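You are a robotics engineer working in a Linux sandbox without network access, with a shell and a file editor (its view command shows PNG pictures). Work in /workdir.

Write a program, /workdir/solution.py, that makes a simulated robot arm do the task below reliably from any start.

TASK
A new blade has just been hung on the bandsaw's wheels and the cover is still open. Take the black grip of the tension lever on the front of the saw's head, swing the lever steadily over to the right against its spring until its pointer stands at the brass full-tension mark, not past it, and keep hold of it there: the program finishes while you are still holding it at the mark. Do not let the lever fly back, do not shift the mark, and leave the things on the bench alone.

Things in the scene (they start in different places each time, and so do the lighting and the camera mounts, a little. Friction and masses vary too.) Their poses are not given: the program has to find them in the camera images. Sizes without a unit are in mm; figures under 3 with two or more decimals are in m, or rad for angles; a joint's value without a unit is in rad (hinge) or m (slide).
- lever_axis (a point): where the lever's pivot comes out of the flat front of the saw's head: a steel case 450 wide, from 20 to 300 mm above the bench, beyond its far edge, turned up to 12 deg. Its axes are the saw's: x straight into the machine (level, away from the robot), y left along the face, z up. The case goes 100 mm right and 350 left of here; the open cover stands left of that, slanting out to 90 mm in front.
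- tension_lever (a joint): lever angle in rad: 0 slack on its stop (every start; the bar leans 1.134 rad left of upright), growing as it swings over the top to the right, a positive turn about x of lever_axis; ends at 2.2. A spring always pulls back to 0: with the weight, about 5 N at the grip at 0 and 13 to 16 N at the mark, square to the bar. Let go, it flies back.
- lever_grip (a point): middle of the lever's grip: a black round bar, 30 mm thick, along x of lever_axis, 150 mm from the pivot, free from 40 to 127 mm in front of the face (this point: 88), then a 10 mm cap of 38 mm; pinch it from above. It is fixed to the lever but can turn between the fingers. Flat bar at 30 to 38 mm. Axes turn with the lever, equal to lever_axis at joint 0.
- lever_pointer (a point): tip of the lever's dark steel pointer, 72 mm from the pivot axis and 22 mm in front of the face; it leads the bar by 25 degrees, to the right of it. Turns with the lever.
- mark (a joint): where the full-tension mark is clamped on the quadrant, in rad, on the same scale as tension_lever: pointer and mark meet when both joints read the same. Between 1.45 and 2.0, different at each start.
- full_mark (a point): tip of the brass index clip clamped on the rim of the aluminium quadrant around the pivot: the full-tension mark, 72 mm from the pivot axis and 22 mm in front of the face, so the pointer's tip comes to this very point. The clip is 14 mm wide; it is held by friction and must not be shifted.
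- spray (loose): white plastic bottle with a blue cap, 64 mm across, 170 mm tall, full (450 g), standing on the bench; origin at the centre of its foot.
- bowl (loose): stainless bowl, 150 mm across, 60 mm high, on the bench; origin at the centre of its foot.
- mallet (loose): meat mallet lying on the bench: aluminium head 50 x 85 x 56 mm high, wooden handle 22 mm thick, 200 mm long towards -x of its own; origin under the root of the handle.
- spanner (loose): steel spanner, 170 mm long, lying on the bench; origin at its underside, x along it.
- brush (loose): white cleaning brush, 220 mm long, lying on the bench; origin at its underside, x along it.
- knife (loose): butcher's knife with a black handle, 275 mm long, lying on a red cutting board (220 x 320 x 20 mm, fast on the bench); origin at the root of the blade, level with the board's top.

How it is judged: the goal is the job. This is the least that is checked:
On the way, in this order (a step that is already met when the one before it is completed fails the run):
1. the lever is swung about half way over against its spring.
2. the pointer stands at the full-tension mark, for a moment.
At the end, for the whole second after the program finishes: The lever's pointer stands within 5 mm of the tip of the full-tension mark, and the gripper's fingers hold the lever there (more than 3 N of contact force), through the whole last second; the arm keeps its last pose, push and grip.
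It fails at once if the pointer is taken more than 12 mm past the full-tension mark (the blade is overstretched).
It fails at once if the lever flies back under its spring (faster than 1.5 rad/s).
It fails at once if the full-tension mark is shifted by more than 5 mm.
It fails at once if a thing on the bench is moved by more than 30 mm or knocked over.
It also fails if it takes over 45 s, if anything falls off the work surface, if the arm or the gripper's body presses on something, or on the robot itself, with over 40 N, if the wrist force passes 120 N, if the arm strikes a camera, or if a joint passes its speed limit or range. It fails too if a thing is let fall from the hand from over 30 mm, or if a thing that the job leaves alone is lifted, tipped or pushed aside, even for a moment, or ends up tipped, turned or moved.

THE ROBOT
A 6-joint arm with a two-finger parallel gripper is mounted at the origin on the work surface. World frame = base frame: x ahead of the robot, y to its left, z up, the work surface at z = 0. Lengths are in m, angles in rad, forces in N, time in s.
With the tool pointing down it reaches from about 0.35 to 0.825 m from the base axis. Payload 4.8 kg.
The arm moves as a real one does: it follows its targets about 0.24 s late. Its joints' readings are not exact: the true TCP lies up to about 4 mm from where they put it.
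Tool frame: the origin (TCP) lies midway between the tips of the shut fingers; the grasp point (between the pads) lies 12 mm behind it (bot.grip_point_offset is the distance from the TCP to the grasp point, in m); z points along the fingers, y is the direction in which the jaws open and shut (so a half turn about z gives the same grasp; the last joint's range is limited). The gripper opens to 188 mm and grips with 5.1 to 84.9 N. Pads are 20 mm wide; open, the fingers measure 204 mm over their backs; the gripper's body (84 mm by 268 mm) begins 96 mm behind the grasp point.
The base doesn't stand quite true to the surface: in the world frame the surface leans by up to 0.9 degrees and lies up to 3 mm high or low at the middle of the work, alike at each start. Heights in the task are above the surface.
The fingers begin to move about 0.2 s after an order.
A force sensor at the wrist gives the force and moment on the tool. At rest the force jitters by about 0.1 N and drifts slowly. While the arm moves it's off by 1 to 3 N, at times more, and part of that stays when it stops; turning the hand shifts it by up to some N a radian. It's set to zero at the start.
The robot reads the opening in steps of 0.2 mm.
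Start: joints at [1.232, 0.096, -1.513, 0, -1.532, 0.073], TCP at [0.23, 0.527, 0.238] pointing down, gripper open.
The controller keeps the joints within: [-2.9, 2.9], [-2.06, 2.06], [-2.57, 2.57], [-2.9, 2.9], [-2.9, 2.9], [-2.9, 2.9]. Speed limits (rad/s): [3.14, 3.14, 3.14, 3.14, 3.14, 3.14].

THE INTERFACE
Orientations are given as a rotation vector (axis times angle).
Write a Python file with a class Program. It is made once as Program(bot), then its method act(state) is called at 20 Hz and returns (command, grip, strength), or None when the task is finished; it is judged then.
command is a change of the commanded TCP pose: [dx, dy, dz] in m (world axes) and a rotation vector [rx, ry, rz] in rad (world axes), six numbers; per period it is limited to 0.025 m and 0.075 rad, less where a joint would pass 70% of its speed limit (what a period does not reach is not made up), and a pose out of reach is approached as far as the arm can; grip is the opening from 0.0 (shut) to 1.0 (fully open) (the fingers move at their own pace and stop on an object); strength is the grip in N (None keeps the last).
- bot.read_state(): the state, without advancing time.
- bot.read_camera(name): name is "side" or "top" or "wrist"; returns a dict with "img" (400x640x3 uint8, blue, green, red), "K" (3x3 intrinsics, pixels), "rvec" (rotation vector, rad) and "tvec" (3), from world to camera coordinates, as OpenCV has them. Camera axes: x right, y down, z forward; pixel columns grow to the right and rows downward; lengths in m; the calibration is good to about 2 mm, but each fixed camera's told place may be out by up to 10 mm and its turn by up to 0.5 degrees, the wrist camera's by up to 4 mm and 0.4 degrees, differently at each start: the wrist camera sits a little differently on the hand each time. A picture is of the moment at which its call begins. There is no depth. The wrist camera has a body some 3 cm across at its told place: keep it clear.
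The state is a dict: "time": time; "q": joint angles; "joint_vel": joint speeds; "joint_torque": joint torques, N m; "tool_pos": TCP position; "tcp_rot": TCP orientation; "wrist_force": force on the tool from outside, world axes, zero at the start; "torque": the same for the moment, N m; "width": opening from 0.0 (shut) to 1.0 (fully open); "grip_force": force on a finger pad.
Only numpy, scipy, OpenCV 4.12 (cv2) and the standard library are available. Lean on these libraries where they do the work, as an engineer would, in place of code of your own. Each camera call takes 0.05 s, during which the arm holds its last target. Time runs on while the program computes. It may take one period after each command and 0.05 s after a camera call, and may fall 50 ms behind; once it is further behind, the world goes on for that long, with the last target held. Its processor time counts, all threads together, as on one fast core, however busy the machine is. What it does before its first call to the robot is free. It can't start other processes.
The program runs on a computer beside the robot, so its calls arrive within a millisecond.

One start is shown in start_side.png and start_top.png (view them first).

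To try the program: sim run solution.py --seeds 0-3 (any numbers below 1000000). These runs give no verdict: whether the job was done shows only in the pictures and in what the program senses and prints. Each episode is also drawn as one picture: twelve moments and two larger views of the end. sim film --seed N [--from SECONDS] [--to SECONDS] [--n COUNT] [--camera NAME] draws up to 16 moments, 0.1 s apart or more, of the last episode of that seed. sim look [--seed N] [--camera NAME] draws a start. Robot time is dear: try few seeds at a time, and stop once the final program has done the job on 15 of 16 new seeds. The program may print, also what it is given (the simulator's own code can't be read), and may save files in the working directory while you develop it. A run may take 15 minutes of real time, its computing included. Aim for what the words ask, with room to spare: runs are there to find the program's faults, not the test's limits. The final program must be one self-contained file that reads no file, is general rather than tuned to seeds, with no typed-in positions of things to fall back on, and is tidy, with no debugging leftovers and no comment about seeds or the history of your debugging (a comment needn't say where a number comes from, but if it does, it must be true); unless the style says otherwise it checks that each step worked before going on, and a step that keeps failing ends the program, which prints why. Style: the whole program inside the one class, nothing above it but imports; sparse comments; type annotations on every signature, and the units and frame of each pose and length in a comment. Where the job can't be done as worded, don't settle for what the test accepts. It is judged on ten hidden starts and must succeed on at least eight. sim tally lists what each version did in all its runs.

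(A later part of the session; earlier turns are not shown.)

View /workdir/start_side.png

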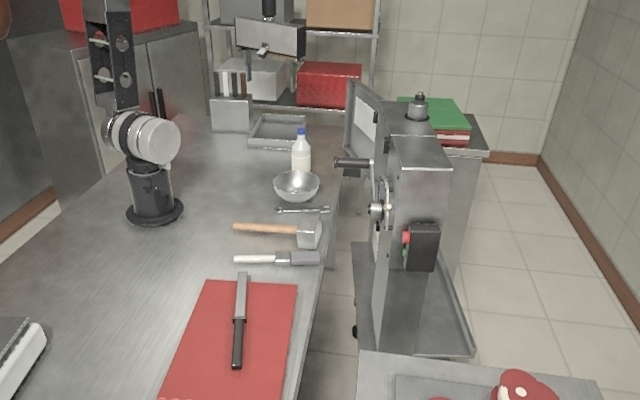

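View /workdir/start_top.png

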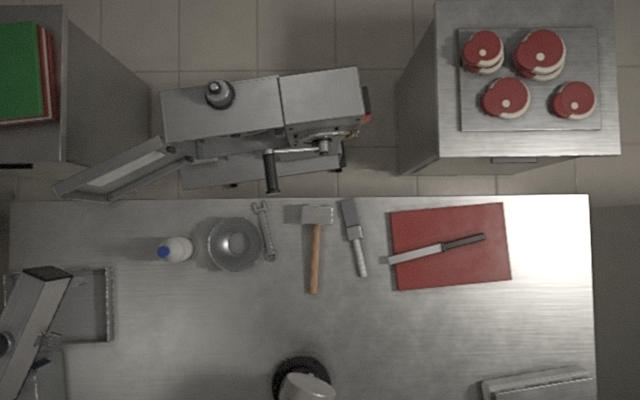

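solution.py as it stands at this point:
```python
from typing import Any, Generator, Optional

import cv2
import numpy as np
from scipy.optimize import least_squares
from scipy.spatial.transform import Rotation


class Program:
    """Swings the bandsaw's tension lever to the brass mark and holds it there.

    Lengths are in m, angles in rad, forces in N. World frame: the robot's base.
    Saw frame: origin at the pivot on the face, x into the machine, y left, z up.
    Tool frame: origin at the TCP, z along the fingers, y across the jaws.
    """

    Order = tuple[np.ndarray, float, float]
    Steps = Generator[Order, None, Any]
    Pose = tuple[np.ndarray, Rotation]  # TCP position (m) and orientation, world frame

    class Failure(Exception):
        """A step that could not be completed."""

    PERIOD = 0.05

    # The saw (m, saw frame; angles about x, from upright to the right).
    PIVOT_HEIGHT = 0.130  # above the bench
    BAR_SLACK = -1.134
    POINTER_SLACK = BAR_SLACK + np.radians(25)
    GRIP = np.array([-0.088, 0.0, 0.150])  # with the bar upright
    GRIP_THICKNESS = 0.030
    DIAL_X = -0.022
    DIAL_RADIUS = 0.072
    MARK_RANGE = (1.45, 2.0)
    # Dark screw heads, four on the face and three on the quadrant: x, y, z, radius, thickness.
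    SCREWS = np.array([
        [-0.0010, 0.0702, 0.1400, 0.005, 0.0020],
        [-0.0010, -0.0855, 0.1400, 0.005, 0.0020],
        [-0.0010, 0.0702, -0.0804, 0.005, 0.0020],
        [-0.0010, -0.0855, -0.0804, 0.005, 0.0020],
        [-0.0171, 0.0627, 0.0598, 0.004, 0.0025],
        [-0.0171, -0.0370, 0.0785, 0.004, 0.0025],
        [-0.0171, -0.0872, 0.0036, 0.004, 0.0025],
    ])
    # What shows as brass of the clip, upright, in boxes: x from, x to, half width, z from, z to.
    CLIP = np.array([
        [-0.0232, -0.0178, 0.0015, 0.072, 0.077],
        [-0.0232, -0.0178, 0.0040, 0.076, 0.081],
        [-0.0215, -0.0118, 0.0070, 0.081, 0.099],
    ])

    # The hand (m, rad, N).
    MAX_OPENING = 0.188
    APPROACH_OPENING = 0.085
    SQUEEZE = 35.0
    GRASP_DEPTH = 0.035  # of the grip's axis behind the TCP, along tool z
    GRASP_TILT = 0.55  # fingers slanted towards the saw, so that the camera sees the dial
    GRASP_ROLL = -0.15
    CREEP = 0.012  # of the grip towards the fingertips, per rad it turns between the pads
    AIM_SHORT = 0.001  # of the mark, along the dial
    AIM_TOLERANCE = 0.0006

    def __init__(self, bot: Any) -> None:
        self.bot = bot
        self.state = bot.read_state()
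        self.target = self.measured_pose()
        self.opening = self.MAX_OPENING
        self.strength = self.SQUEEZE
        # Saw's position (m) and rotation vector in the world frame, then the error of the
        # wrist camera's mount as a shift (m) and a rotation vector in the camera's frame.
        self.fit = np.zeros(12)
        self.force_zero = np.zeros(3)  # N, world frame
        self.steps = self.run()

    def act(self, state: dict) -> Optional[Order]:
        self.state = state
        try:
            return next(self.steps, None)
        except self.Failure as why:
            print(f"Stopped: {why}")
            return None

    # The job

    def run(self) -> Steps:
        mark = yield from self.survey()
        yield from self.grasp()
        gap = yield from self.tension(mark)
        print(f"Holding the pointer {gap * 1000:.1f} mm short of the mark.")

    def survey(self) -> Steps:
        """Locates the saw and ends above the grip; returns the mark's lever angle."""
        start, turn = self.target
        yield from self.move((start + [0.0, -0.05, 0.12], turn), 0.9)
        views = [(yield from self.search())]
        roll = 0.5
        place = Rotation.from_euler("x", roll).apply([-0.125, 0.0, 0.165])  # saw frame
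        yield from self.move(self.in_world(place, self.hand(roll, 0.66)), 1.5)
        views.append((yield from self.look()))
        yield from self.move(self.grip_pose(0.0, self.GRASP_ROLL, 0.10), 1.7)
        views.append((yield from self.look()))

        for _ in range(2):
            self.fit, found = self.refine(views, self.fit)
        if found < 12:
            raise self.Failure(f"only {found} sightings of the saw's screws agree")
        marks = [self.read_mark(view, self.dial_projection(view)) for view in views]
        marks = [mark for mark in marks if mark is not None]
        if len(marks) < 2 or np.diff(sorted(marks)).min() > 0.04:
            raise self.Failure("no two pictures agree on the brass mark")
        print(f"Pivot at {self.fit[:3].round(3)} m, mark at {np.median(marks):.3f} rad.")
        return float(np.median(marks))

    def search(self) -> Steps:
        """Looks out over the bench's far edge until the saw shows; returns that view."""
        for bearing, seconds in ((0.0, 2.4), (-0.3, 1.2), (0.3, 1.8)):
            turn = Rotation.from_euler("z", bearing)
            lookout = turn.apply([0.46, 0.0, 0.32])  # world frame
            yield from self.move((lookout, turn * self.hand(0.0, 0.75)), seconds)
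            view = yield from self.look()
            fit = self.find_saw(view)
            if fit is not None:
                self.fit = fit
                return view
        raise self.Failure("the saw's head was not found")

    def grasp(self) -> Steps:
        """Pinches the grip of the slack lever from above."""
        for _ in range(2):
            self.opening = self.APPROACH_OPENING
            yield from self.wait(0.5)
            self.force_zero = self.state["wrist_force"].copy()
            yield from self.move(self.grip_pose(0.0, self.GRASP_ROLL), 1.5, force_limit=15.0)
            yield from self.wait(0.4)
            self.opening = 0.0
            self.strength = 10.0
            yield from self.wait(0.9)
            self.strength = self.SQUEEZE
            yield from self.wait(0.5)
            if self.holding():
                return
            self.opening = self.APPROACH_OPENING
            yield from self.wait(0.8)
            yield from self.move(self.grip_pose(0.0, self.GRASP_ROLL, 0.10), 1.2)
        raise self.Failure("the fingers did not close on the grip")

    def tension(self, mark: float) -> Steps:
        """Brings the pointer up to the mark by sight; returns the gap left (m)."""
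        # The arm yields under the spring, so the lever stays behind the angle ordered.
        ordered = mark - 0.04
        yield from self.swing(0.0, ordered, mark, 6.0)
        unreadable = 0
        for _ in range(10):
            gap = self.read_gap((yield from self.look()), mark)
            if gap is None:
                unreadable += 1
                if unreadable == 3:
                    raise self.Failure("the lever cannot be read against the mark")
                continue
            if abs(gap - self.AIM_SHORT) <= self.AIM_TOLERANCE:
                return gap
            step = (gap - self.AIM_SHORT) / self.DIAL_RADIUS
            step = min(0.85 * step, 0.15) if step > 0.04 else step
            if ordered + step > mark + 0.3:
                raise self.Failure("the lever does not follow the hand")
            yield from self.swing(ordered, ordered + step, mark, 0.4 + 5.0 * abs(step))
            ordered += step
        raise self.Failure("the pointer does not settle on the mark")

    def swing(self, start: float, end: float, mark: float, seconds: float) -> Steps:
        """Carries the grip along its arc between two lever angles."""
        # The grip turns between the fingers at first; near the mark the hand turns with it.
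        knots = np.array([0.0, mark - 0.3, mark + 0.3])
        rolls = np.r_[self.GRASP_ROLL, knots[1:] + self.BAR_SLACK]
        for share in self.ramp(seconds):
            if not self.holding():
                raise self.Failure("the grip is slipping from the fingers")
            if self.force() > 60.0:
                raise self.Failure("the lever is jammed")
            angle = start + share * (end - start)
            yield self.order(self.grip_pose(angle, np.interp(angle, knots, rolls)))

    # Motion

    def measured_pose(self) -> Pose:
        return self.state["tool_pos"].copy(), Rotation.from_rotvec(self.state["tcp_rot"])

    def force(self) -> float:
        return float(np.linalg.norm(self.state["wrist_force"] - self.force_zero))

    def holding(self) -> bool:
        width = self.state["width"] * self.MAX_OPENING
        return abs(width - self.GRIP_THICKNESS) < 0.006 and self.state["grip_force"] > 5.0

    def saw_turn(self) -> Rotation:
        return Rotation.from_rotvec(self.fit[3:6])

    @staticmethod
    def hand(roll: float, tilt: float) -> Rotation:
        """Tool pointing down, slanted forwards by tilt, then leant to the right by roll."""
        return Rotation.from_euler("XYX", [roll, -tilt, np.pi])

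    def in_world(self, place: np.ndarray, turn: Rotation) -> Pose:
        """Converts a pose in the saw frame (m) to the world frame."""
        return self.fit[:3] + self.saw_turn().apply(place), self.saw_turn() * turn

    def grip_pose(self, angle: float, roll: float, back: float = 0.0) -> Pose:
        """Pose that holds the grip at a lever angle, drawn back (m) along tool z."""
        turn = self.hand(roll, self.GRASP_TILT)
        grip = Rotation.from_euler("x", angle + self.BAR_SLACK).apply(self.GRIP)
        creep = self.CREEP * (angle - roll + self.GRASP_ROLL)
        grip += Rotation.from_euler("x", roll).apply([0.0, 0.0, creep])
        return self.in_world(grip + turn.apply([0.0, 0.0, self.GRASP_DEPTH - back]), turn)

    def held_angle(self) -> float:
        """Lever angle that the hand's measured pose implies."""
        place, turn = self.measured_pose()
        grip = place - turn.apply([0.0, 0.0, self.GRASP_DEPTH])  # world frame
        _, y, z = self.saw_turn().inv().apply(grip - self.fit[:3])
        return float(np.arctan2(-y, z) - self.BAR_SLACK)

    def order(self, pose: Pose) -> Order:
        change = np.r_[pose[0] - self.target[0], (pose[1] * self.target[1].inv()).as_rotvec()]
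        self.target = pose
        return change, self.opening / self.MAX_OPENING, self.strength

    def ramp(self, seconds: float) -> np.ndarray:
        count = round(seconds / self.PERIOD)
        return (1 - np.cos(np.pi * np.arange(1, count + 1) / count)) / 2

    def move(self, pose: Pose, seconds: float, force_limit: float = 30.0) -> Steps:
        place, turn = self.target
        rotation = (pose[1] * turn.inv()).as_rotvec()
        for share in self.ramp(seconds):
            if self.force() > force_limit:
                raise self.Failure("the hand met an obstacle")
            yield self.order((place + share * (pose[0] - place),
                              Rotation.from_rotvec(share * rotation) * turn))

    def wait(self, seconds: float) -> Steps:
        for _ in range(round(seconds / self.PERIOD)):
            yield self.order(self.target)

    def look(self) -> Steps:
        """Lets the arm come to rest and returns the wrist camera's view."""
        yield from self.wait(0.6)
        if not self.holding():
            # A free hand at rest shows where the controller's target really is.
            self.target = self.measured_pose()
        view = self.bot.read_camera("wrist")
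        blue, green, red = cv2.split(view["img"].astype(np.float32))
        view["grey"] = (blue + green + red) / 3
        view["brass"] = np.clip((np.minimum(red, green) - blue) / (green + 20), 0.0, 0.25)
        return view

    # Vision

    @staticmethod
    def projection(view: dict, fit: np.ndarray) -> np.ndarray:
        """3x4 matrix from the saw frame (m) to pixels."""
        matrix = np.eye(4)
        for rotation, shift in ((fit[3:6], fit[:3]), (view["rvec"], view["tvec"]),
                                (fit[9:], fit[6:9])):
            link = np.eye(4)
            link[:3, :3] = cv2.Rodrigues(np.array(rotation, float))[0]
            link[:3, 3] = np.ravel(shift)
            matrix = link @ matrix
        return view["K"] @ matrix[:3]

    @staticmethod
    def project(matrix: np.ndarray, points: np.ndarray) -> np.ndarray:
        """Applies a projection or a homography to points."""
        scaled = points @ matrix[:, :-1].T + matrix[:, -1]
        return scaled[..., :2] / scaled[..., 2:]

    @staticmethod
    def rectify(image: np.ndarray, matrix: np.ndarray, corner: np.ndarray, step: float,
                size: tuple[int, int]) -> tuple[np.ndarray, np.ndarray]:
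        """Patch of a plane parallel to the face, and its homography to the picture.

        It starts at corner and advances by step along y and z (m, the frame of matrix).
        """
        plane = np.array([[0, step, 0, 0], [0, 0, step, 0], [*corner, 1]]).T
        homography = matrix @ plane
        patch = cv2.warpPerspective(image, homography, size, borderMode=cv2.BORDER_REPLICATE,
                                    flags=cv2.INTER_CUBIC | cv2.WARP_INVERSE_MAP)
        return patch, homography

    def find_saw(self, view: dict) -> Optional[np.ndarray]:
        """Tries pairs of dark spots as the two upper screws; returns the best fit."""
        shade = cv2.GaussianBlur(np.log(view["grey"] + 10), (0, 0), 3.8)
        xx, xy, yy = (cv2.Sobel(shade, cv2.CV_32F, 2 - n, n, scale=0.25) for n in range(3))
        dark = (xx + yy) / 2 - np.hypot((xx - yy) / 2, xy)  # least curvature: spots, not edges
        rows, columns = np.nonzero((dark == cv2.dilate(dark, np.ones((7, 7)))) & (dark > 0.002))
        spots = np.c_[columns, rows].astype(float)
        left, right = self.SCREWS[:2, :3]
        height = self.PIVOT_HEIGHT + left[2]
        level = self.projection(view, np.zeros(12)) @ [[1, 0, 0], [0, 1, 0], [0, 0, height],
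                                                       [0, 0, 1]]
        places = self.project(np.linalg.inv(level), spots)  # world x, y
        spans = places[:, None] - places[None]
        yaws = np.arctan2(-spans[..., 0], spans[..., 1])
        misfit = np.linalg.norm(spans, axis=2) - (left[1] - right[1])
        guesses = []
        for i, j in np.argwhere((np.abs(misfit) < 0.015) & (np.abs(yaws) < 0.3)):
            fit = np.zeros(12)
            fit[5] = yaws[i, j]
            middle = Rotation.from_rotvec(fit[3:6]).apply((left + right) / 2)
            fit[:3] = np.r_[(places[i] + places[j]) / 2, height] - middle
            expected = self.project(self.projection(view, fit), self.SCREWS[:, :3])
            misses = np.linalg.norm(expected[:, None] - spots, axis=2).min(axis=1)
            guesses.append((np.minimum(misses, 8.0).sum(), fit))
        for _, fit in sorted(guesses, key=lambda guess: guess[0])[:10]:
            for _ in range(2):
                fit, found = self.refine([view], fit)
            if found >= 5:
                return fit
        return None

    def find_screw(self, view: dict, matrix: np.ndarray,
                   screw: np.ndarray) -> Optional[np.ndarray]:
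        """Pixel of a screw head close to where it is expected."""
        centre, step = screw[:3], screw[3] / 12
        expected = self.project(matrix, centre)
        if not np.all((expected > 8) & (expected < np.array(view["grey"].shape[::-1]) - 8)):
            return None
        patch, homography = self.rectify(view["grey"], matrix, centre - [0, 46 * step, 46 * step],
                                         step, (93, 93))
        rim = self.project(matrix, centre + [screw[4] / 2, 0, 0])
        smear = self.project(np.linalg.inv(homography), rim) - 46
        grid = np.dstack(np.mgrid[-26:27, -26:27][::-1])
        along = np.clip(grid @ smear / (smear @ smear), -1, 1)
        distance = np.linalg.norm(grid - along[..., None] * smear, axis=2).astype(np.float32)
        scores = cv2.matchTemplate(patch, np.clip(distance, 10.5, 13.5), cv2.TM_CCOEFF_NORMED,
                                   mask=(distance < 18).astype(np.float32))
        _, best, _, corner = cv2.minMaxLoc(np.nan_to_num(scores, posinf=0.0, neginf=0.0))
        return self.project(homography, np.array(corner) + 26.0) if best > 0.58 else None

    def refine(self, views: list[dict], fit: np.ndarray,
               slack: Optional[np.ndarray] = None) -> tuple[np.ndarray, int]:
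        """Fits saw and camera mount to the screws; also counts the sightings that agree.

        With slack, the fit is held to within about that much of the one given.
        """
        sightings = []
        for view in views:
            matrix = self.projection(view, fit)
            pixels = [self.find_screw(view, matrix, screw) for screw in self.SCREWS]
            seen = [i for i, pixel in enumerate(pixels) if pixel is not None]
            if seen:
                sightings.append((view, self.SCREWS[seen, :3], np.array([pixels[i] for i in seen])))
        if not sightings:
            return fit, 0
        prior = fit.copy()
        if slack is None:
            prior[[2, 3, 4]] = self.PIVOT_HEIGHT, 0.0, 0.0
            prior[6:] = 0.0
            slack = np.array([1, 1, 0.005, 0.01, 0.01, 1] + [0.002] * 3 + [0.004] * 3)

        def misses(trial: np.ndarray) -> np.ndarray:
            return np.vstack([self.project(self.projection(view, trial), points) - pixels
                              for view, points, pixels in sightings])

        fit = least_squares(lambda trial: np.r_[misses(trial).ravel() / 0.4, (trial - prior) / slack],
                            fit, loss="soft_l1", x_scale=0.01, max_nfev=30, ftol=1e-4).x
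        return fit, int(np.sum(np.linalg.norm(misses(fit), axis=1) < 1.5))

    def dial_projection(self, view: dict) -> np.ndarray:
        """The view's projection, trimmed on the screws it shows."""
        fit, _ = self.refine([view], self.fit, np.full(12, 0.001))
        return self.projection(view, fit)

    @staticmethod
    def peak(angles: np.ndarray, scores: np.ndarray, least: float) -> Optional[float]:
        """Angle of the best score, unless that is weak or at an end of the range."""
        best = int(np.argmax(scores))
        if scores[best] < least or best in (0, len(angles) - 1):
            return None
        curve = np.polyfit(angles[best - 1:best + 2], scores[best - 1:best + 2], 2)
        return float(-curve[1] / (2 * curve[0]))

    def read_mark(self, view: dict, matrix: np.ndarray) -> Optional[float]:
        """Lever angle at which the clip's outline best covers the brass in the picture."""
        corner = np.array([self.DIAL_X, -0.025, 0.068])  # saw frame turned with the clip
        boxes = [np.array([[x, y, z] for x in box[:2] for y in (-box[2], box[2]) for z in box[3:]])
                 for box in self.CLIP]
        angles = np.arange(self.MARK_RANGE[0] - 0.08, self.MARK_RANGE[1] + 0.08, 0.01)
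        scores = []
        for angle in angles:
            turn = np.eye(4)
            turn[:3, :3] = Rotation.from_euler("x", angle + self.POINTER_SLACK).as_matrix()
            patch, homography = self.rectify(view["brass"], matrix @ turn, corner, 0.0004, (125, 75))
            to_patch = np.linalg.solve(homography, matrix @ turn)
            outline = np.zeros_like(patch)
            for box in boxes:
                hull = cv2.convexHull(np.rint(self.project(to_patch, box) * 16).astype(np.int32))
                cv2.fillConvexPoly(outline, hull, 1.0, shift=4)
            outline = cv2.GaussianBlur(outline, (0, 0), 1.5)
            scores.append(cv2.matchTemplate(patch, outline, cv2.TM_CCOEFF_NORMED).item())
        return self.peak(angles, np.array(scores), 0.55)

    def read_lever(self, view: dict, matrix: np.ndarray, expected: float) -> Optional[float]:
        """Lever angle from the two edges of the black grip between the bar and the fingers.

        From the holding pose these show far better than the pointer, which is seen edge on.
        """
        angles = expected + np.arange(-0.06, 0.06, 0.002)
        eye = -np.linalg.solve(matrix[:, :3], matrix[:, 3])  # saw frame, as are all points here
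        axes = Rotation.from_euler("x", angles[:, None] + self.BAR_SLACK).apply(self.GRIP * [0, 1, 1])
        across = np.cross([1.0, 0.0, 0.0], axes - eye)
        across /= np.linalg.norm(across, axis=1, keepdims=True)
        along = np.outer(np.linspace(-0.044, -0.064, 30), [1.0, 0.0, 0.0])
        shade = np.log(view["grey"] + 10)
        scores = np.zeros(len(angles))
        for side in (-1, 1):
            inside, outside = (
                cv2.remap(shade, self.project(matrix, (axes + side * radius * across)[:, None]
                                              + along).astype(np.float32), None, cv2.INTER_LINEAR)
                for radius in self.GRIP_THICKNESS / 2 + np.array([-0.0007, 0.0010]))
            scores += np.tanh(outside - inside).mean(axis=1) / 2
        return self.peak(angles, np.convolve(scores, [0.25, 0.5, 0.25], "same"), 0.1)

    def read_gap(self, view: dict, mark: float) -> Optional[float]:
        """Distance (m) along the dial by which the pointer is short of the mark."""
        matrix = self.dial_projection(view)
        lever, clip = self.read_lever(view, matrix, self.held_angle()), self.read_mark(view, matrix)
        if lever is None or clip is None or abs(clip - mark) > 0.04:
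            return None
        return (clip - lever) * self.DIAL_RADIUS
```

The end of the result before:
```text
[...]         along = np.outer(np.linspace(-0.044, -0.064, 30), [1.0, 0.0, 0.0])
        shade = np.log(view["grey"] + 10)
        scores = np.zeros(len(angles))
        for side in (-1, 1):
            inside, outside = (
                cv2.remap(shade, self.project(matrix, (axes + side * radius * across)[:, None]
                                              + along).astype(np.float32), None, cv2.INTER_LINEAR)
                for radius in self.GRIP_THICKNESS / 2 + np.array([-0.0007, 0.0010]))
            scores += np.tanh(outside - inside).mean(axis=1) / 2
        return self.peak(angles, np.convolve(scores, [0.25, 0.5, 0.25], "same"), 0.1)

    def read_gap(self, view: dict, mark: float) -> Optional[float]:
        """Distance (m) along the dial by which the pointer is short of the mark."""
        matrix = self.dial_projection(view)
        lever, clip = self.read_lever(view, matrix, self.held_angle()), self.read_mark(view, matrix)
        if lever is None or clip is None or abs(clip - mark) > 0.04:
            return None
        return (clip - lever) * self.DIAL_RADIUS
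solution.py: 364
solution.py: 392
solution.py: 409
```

```bash
cd /workdir; python3 - <<'E'
s=open('solution.py').read()
def rep(a,b):
    global s
    assert s.count(a)==1,a; s=s.replace(a,b)
rep("""        fit = least_squares(lambda trial: np.r_[misses(trial).ravel() / 0.4, (trial - prior) / slack],
                            fit, loss="soft_l1", x_scale=0.01, max_nfev=30, ftol=1e-4).x
""","""        def residuals(trial: np.ndarray) -> np.ndarray:
            return np.r_[misses(trial).ravel() / 0.4, (trial - prior) / slack]

        fit = least_squares(residuals, fit, loss="soft_l1", x_scale=0.01, max_nfev=30, ftol=1e-4).x
""")
rep("""            patch, homography = self.rectify(view["brass"], matrix @ turn, corner, 0.0004, (125, 75))
            to_patch = np.linalg.solve(homography, matrix @ turn)
""","""            turned = matrix @ turn
            patch, homography = self.rectify(view["brass"], turned, corner, 0.0004, (125, 75))
            to_patch = np.linalg.solve(homography, turned)
""")
rep("""        eye = -np.linalg.solve(matrix[:, :3], matrix[:, 3])  # saw frame, as are all points here
        axes = Rotation.from_euler("x", angles[:, None] + self.BAR_SLACK).apply(self.GRIP * [0, 1, 1])
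""","""        eye = -np.linalg.solve(matrix[:, :3], matrix[:, 3])  # m, saw frame, as all points here
        bars = Rotation.from_euler("x", angles[:, None] + self.BAR_SLACK)
        axes = bars.apply(self.GRIP * [0, 1, 1])
""")
rep("returns the best fit.","returns a fit the rest confirm.")
rep("    Order = tuple[np.ndarray, float, float]\n","    Order = tuple[np.ndarray, float, float]  # pose change (m, rad, world frame), opening, N\n")
rep("        start, turn = self.target\n        yield from self.move((start + [0.0, -0.05, 0.12], turn), 0.9)\n",
    "        start, turn = self.target\n        yield from self.move((start + [0.0, -0.05, 0.12], turn), 0.9)  # m, world frame\n")
rep("0.165])  # saw frame","0.165])  # m, saw frame")
rep("0.32])  # world frame","0.32])  # m, world frame")
rep("self.GRASP_DEPTH])  # world frame","self.GRASP_DEPTH])  # m, world frame")
rep("# world x, y","# x, y in m, world frame")
rep("# saw frame turned with the clip","# m, saw frame turned with the clip")
rep("screw[3] / 12\n","screw[3] / 12  # m, saw frame; m per patch pixel\n")
rep("* self.MAX_OPENING\n        return abs","* self.MAX_OPENING  # m\n        return abs")
rep("    PERIOD = 0.05\n","    PERIOD = 0.05  # s\n")
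rep('"""Pose that holds the grip at','"""World pose that holds the grip at')
rep("self.GRASP_ROLL, 0.10), 1.7","self.GRASP_ROLL, self.HOVER), 1.7")
rep("self.GRASP_ROLL, 0.10), 1.2","self.GRASP_ROLL, self.HOVER), 1.2")
rep("    GRASP_TILT =","    HOVER = 0.10  # before the grasp, back along tool z\n    GRASP_TILT =")
open('solution.py','w').write(s)
E
awk 'length>100{print FILENAME": "FNR}' solution.py; sim run solution.py --seeds 100-107
```

```text
seed 100: ran (23.04 s, 0.29 s of it while the program computed)
  peaks (forces smoothed over 0.04 s; joint_speed as a share of its limit): {'wrist_N': 30.6, 'joint_speed': 0.49}
  printed:
    Pivot at [ 0.627 -0.029  0.13 ] m, mark at 2.001 rad.
    Holding the pointer 1.1 mm short of the mark.
seed 101: ran (23.03 s, 0.28 s of it while the program computed)
  peaks (forces smoothed over 0.04 s; joint_speed as a share of its limit): {'wrist_N': 28.57, 'joint_speed': 0.46}
  printed:
    Pivot at [ 0.658 -0.073  0.129] m, mark at 1.622 rad.
    Holding the pointer 1.1 mm short of the mark.
seed 102: ran (22.99 s, 0.29 s of it while the program computed)
  peaks (forces smoothed over 0.04 s; joint_speed as a share of its limit): {'wrist_N': 30.47, 'joint_speed': 0.53}
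  printed:
    Pivot at [ 0.587 -0.032  0.129] m, mark at 1.847 rad.
    Holding the pointer 1.0 mm short of the mark.
seed 103: ran (22.91 s, 0.31 s of it while the program computed)
  peaks (forces smoothed over 0.04 s; joint_speed as a share of its limit): {'wrist_N': 30.5, 'joint_speed': 0.44}
  printed:
    Pivot at [ 0.618 -0.098  0.13 ] m, mark at 1.935 rad.
    Holding the pointer 0.8 mm short of the mark.
seed 104: ran (22.95 s, 0.3 s of it while the program computed)
  peaks (forces smoothed over 0.04 s; joint_speed as a share of its limit): {'wrist_N': 25.45, 'joint_speed': 0.49}
  printed:
    Pivot at [ 0.631 -0.012  0.129] m, mark at 1.678 rad.
    Holding the pointer 0.9 mm short of the mark.
seed 105: ran (23.0 s, 0.25 s of it while the program computed)
  peaks (forces smoothed over 0.04 s; joint_speed as a share of its limit): {'wrist_N': 25.78, 'joint_speed': 0.5}
  printed:
    Pivot at [0.632 0.041 0.129] m, mark at 1.681 rad.
    Holding the pointer 1.1 mm short of the mark.
seed 106: ran (22.99 s, 0.29 s of it while the program computed)
  peaks (forces smoothed over 0.04 s; joint_speed as a share of its limit): {'wrist_N': 31.11, 'joint_speed': 0.44}
  printed:
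    Pivot at [ 0.655 -0.131  0.13 ] m, mark at 1.984 rad.
    Holding the pointer 1.1 mm short of the mark.
seed 107: ran (22.98 s, 0.28 s of it while the program computed)
  peaks (forces smoothed over 0.04 s; joint_speed as a share of its limit): {'wrist_N': 33.61, 'joint_speed': 0.47}
  printed:
    Pivot at [ 0.641 -0.051  0.13 ] m, mark at 1.731 rad.
    Holding the pointer 1.0 mm short of the mark.
seed 100 drawn, picture: /workdir/pics/film_28_100.png
seed 101 drawn, picture: /workdir/pics/film_28_101.png
seed 102 drawn, picture: /workdir/pics/film_28_102.png
seed 103 drawn, picture: /workdir/pics/film_28_103.png
seed 104 drawn, picture: /workdir/pics/film_28_104.png
seed 105 drawn, picture: /workdir/pics/film_28_105.png
seed 106 drawn, picture: /workdir/pics/film_28_106.png
seed 107 drawn, picture: /workdir/pics/film_28_107.png
8 run
```

```bash
cd /workdir; cat > ends.py <<'E'
import sys,glob,cv2,numpy as np
A=[];B=[]
for k in range(int(sys.argv[1]),int(sys.argv[2])+1):
    im=cv2.imread(glob.glob(f'pics/film_*_{k}.png')[0])
    w=im[675+130:675+260,250:400]; w=cv2.resize(cv2.convertScaleAbs(w,alpha=125/w.mean()),None,fx=3,fy=3,interpolation=cv2.INTER_CUBIC); cv2.putText(w,str(k),(5,20),0,.7,(0,255,0),2); A.append(w)
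    a=im[60:225,60:240]; b=im[450+60:675,900+60:900+240]
    B.append(cv2.resize(np.hstack([a,b]),(450,206)))
cv2.imwrite('t.png',np.vstack([np.hstack(A[:4]),np.hstack(B[:4]),np.hstack(A[4:]),np.hstack(B[4:])]))
E
python3 ends.py 100 107
```

View /workdir/t.png

View /workdir/pics/film_28_106.png

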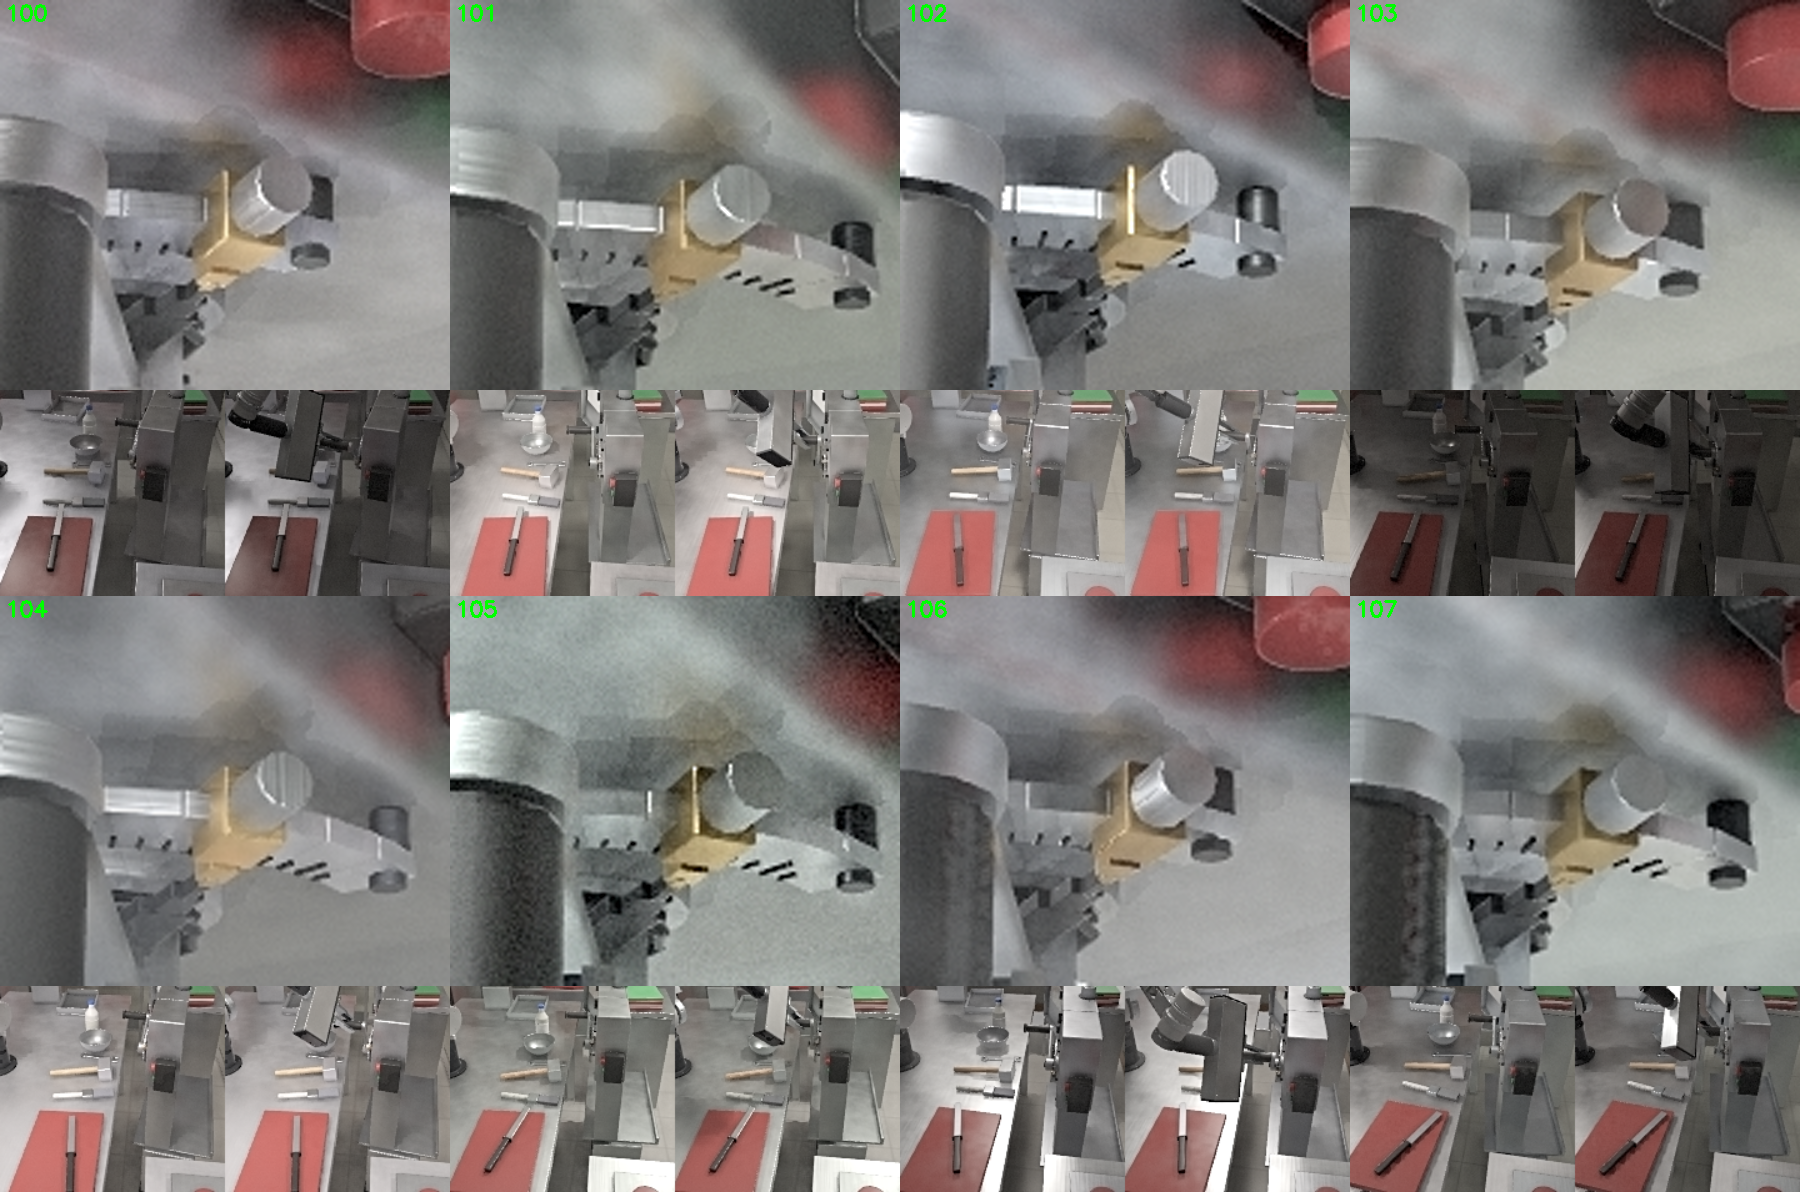

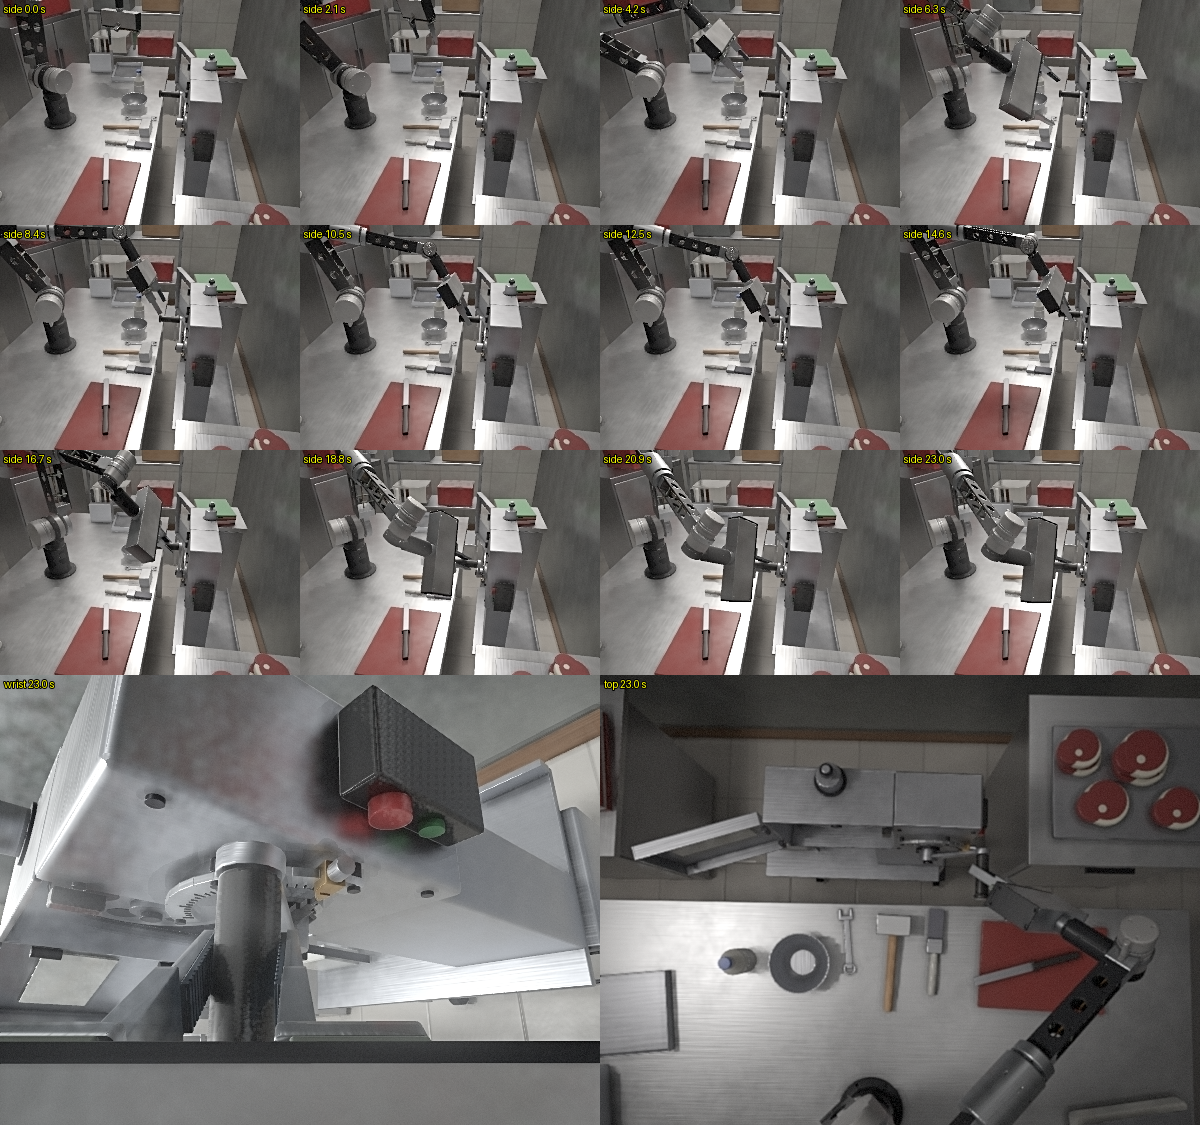

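```bash
cd /workdir; sim run solution.py --seeds 108-115 | grep -v drawn; python3 ends.py 108 115; sim tally solution.py
python3 - <<'E'
import glob,cv2,numpy as np
T=[cv2.imread(glob.glob(f'/workdir/pics/film_*_{k}.png')[0])[675+90:675+390,600:1200] for k in range(100,116)]
T=[cv2.resize(cv2.convertScaleAbs(t,alpha=110/t.mean()),None,fx=.75,fy=.75,interpolation=cv2.INTER_AREA) for t in T]
cv2.imwrite('/workdir/s.png',np.vstack([np.hstack(T[i:i+4]) for i in range(0,16,4)]))
E
```

View /workdir/t.png

View /workdir/s.png

```text
seed 108: ran (23.0 s, 0.3 s of it while the program computed)
  peaks (forces smoothed over 0.04 s; joint_speed as a share of its limit): {'wrist_N': 30.14, 'joint_speed': 0.49}
  printed:
    Pivot at [ 0.64  -0.024  0.129] m, mark at 1.600 rad.
    Holding the pointer 0.9 mm short of the mark.
seed 109: ran (23.07 s, 0.33 s of it while the program computed)
  peaks (forces smoothed over 0.04 s; joint_speed as a share of its limit): {'wrist_N': 24.09, 'joint_speed': 0.5}
  printed:
    Pivot at [0.615 0.014 0.129] m, mark at 1.786 rad.
    Holding the pointer 0.9 mm short of the mark.
seed 110: ran (21.89 s, 0.29 s of it while the program computed)
  peaks (forces smoothed over 0.04 s; joint_speed as a share of its limit): {'wrist_N': 26.81, 'joint_speed': 0.48}
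  printed:
    Pivot at [ 0.652 -0.045  0.129] m, mark at 1.592 rad.
    Holding the pointer 1.6 mm short of the mark.
seed 111: ran (22.94 s, 0.29 s of it while the program computed)
  peaks (forces smoothed over 0.04 s; joint_speed as a share of its limit): {'wrist_N': 32.51, 'joint_speed': 0.48}
  printed:
    Pivot at [ 0.597 -0.107  0.13 ] m, mark at 1.884 rad.
    Holding the pointer 1.0 mm short of the mark.
seed 112: ran (22.98 s, 0.28 s of it while the program computed)
  peaks (forces smoothed over 0.04 s; joint_speed as a share of its limit): {'wrist_N': 21.22, 'joint_speed': 0.5}
  printed:
    Pivot at [0.571 0.016 0.13 ] m, mark at 1.501 rad.
    Holding the pointer 0.9 mm short of the mark.
seed 113: ran (21.84 s, 0.29 s of it while the program computed)
  peaks (forces smoothed over 0.04 s; joint_speed as a share of its limit): {'wrist_N': 31.08, 'joint_speed': 0.48}
  printed:
    Pivot at [ 0.59  -0.111  0.13 ] m, mark at 1.712 rad.
    Holding the pointer 1.5 mm short of the mark.
seed 114: ran (24.37 s, 0.37 s of it while the program computed)
  peaks (forces smoothed over 0.04 s; joint_speed as a share of its limit): {'wrist_N': 30.87, 'joint_speed': 0.44}
  printed:
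    Pivot at [ 0.645 -0.111  0.13 ] m, mark at 1.796 rad.
    Holding the pointer 1.0 mm short of the mark.
seed 115: ran (22.98 s, 0.28 s of it while the program computed)
  peaks (forces smoothed over 0.04 s; joint_speed as a share of its limit): {'wrist_N': 31.08, 'joint_speed': 0.46}
  printed:
    Pivot at [ 0.65  -0.029  0.129] m, mark at 1.462 rad.
    Holding the pointer 1.0 mm short of the mark.
8 run
version 1, probe.py: 6 runs, on seeds 0-5; peak wrist force 0 N, highest fall 0 mm, largest shift of a thing to be left alone 0 mm
version 2, probe2.py: 2 runs, on seeds 0,3; peak wrist force 3 N, highest fall 0 mm, largest shift of a thing to be left alone 0 mm
version 3, dev.py: 2 runs, on seeds 0,3; peak wrist force 30 N, highest fall 0 mm, largest shift of a thing to be left alone 0 mm
version 4, dev.py: 4 runs, on seeds 1-2,4-5; peak wrist force 44 N, highest fall 0 mm, largest shift of a thing to be left alone 0 mm
version 5, dev.py: 6 runs, on seeds 6-11; peak wrist force 36 N, highest fall 0 mm, largest shift of a thing to be left alone 0 mm
version 6, solution.py as it stands: 16 runs, on seeds 100-115; peak wrist force 34 N, highest fall 0 mm, largest shift of a thing to be left alone 0 mm
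```

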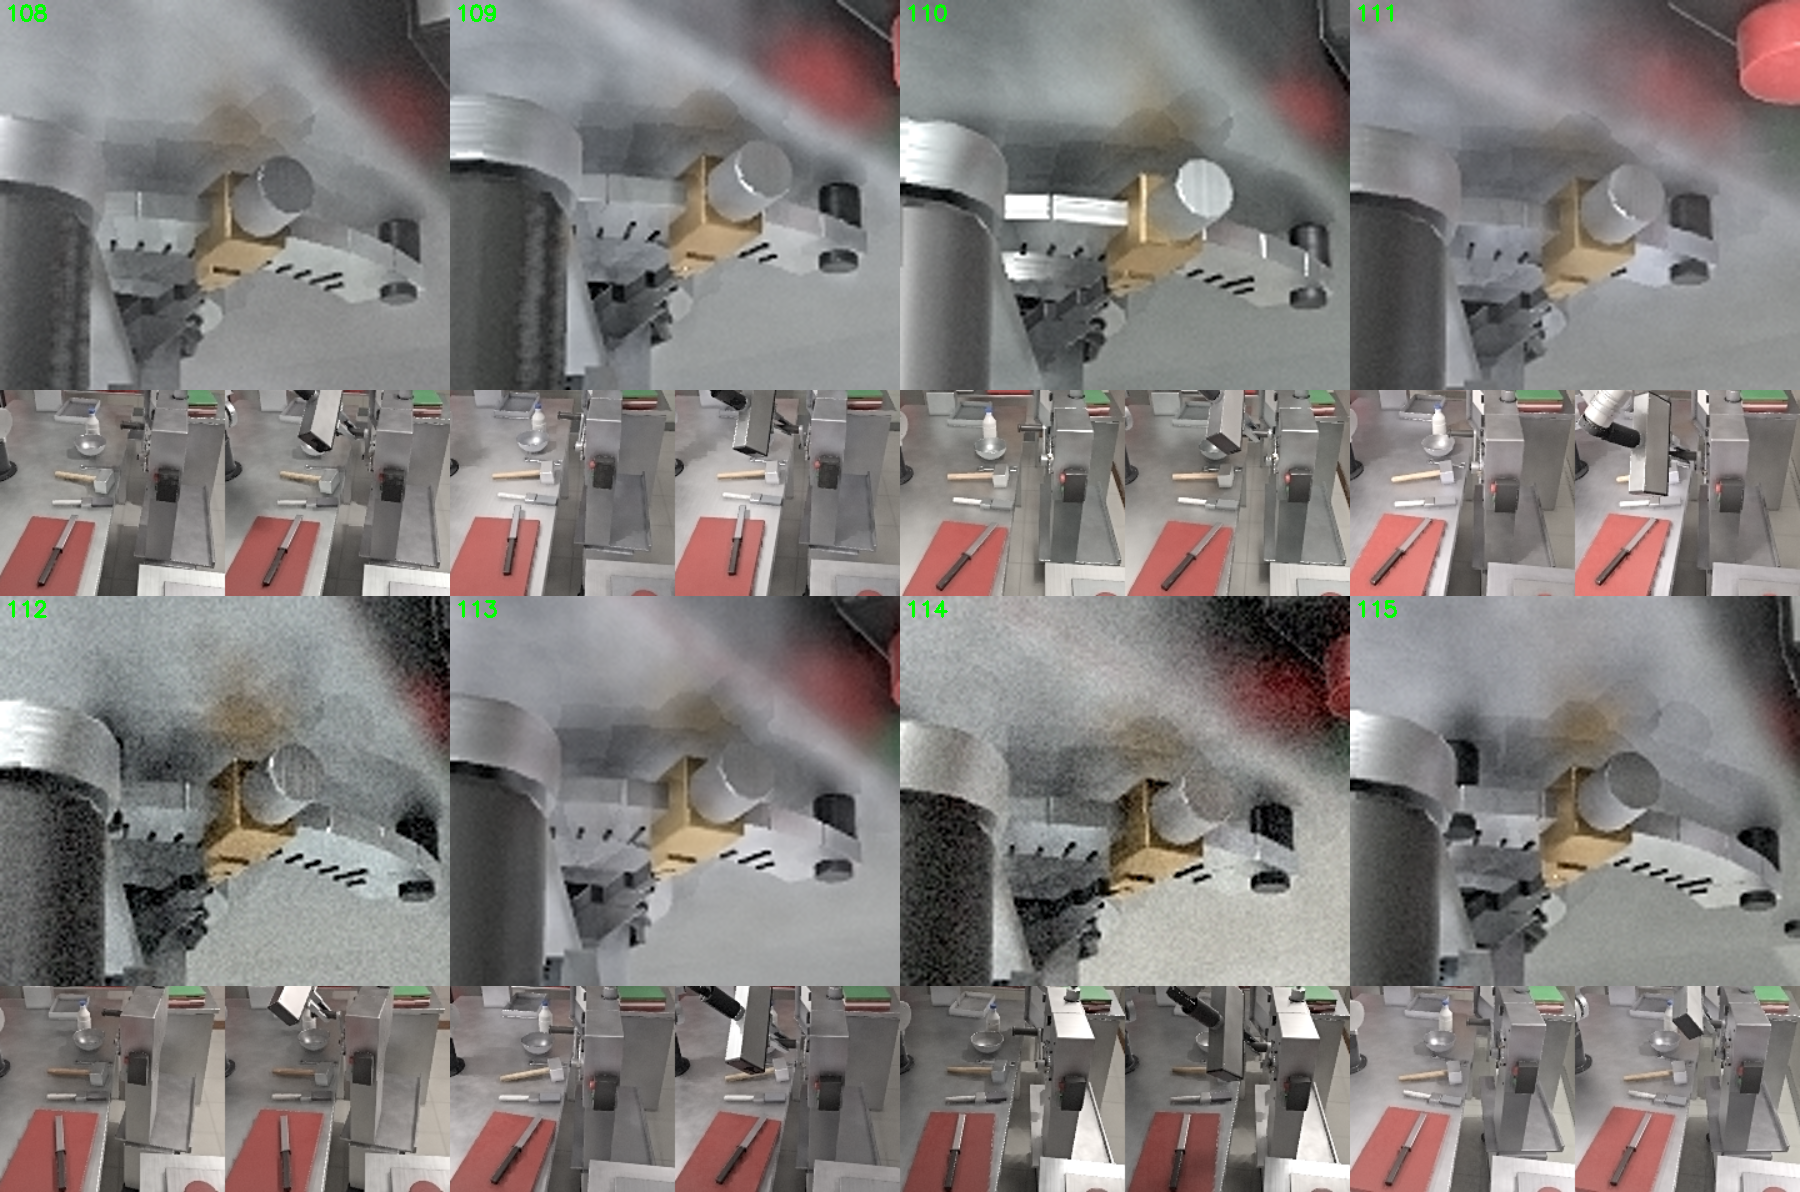

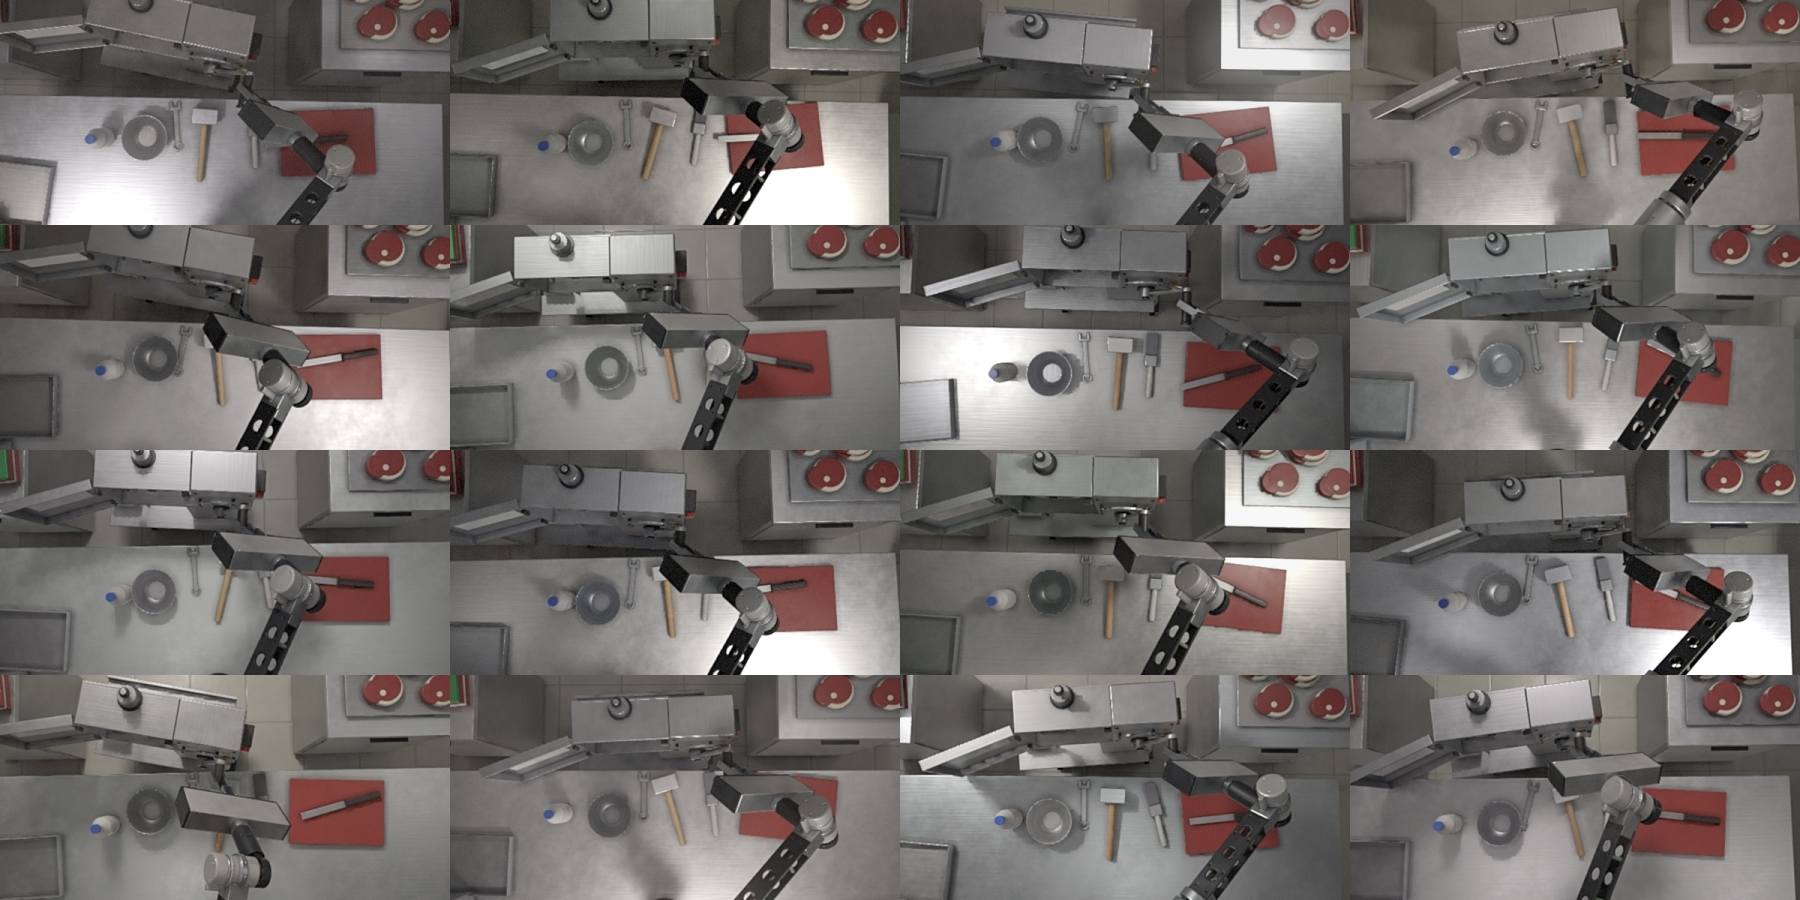

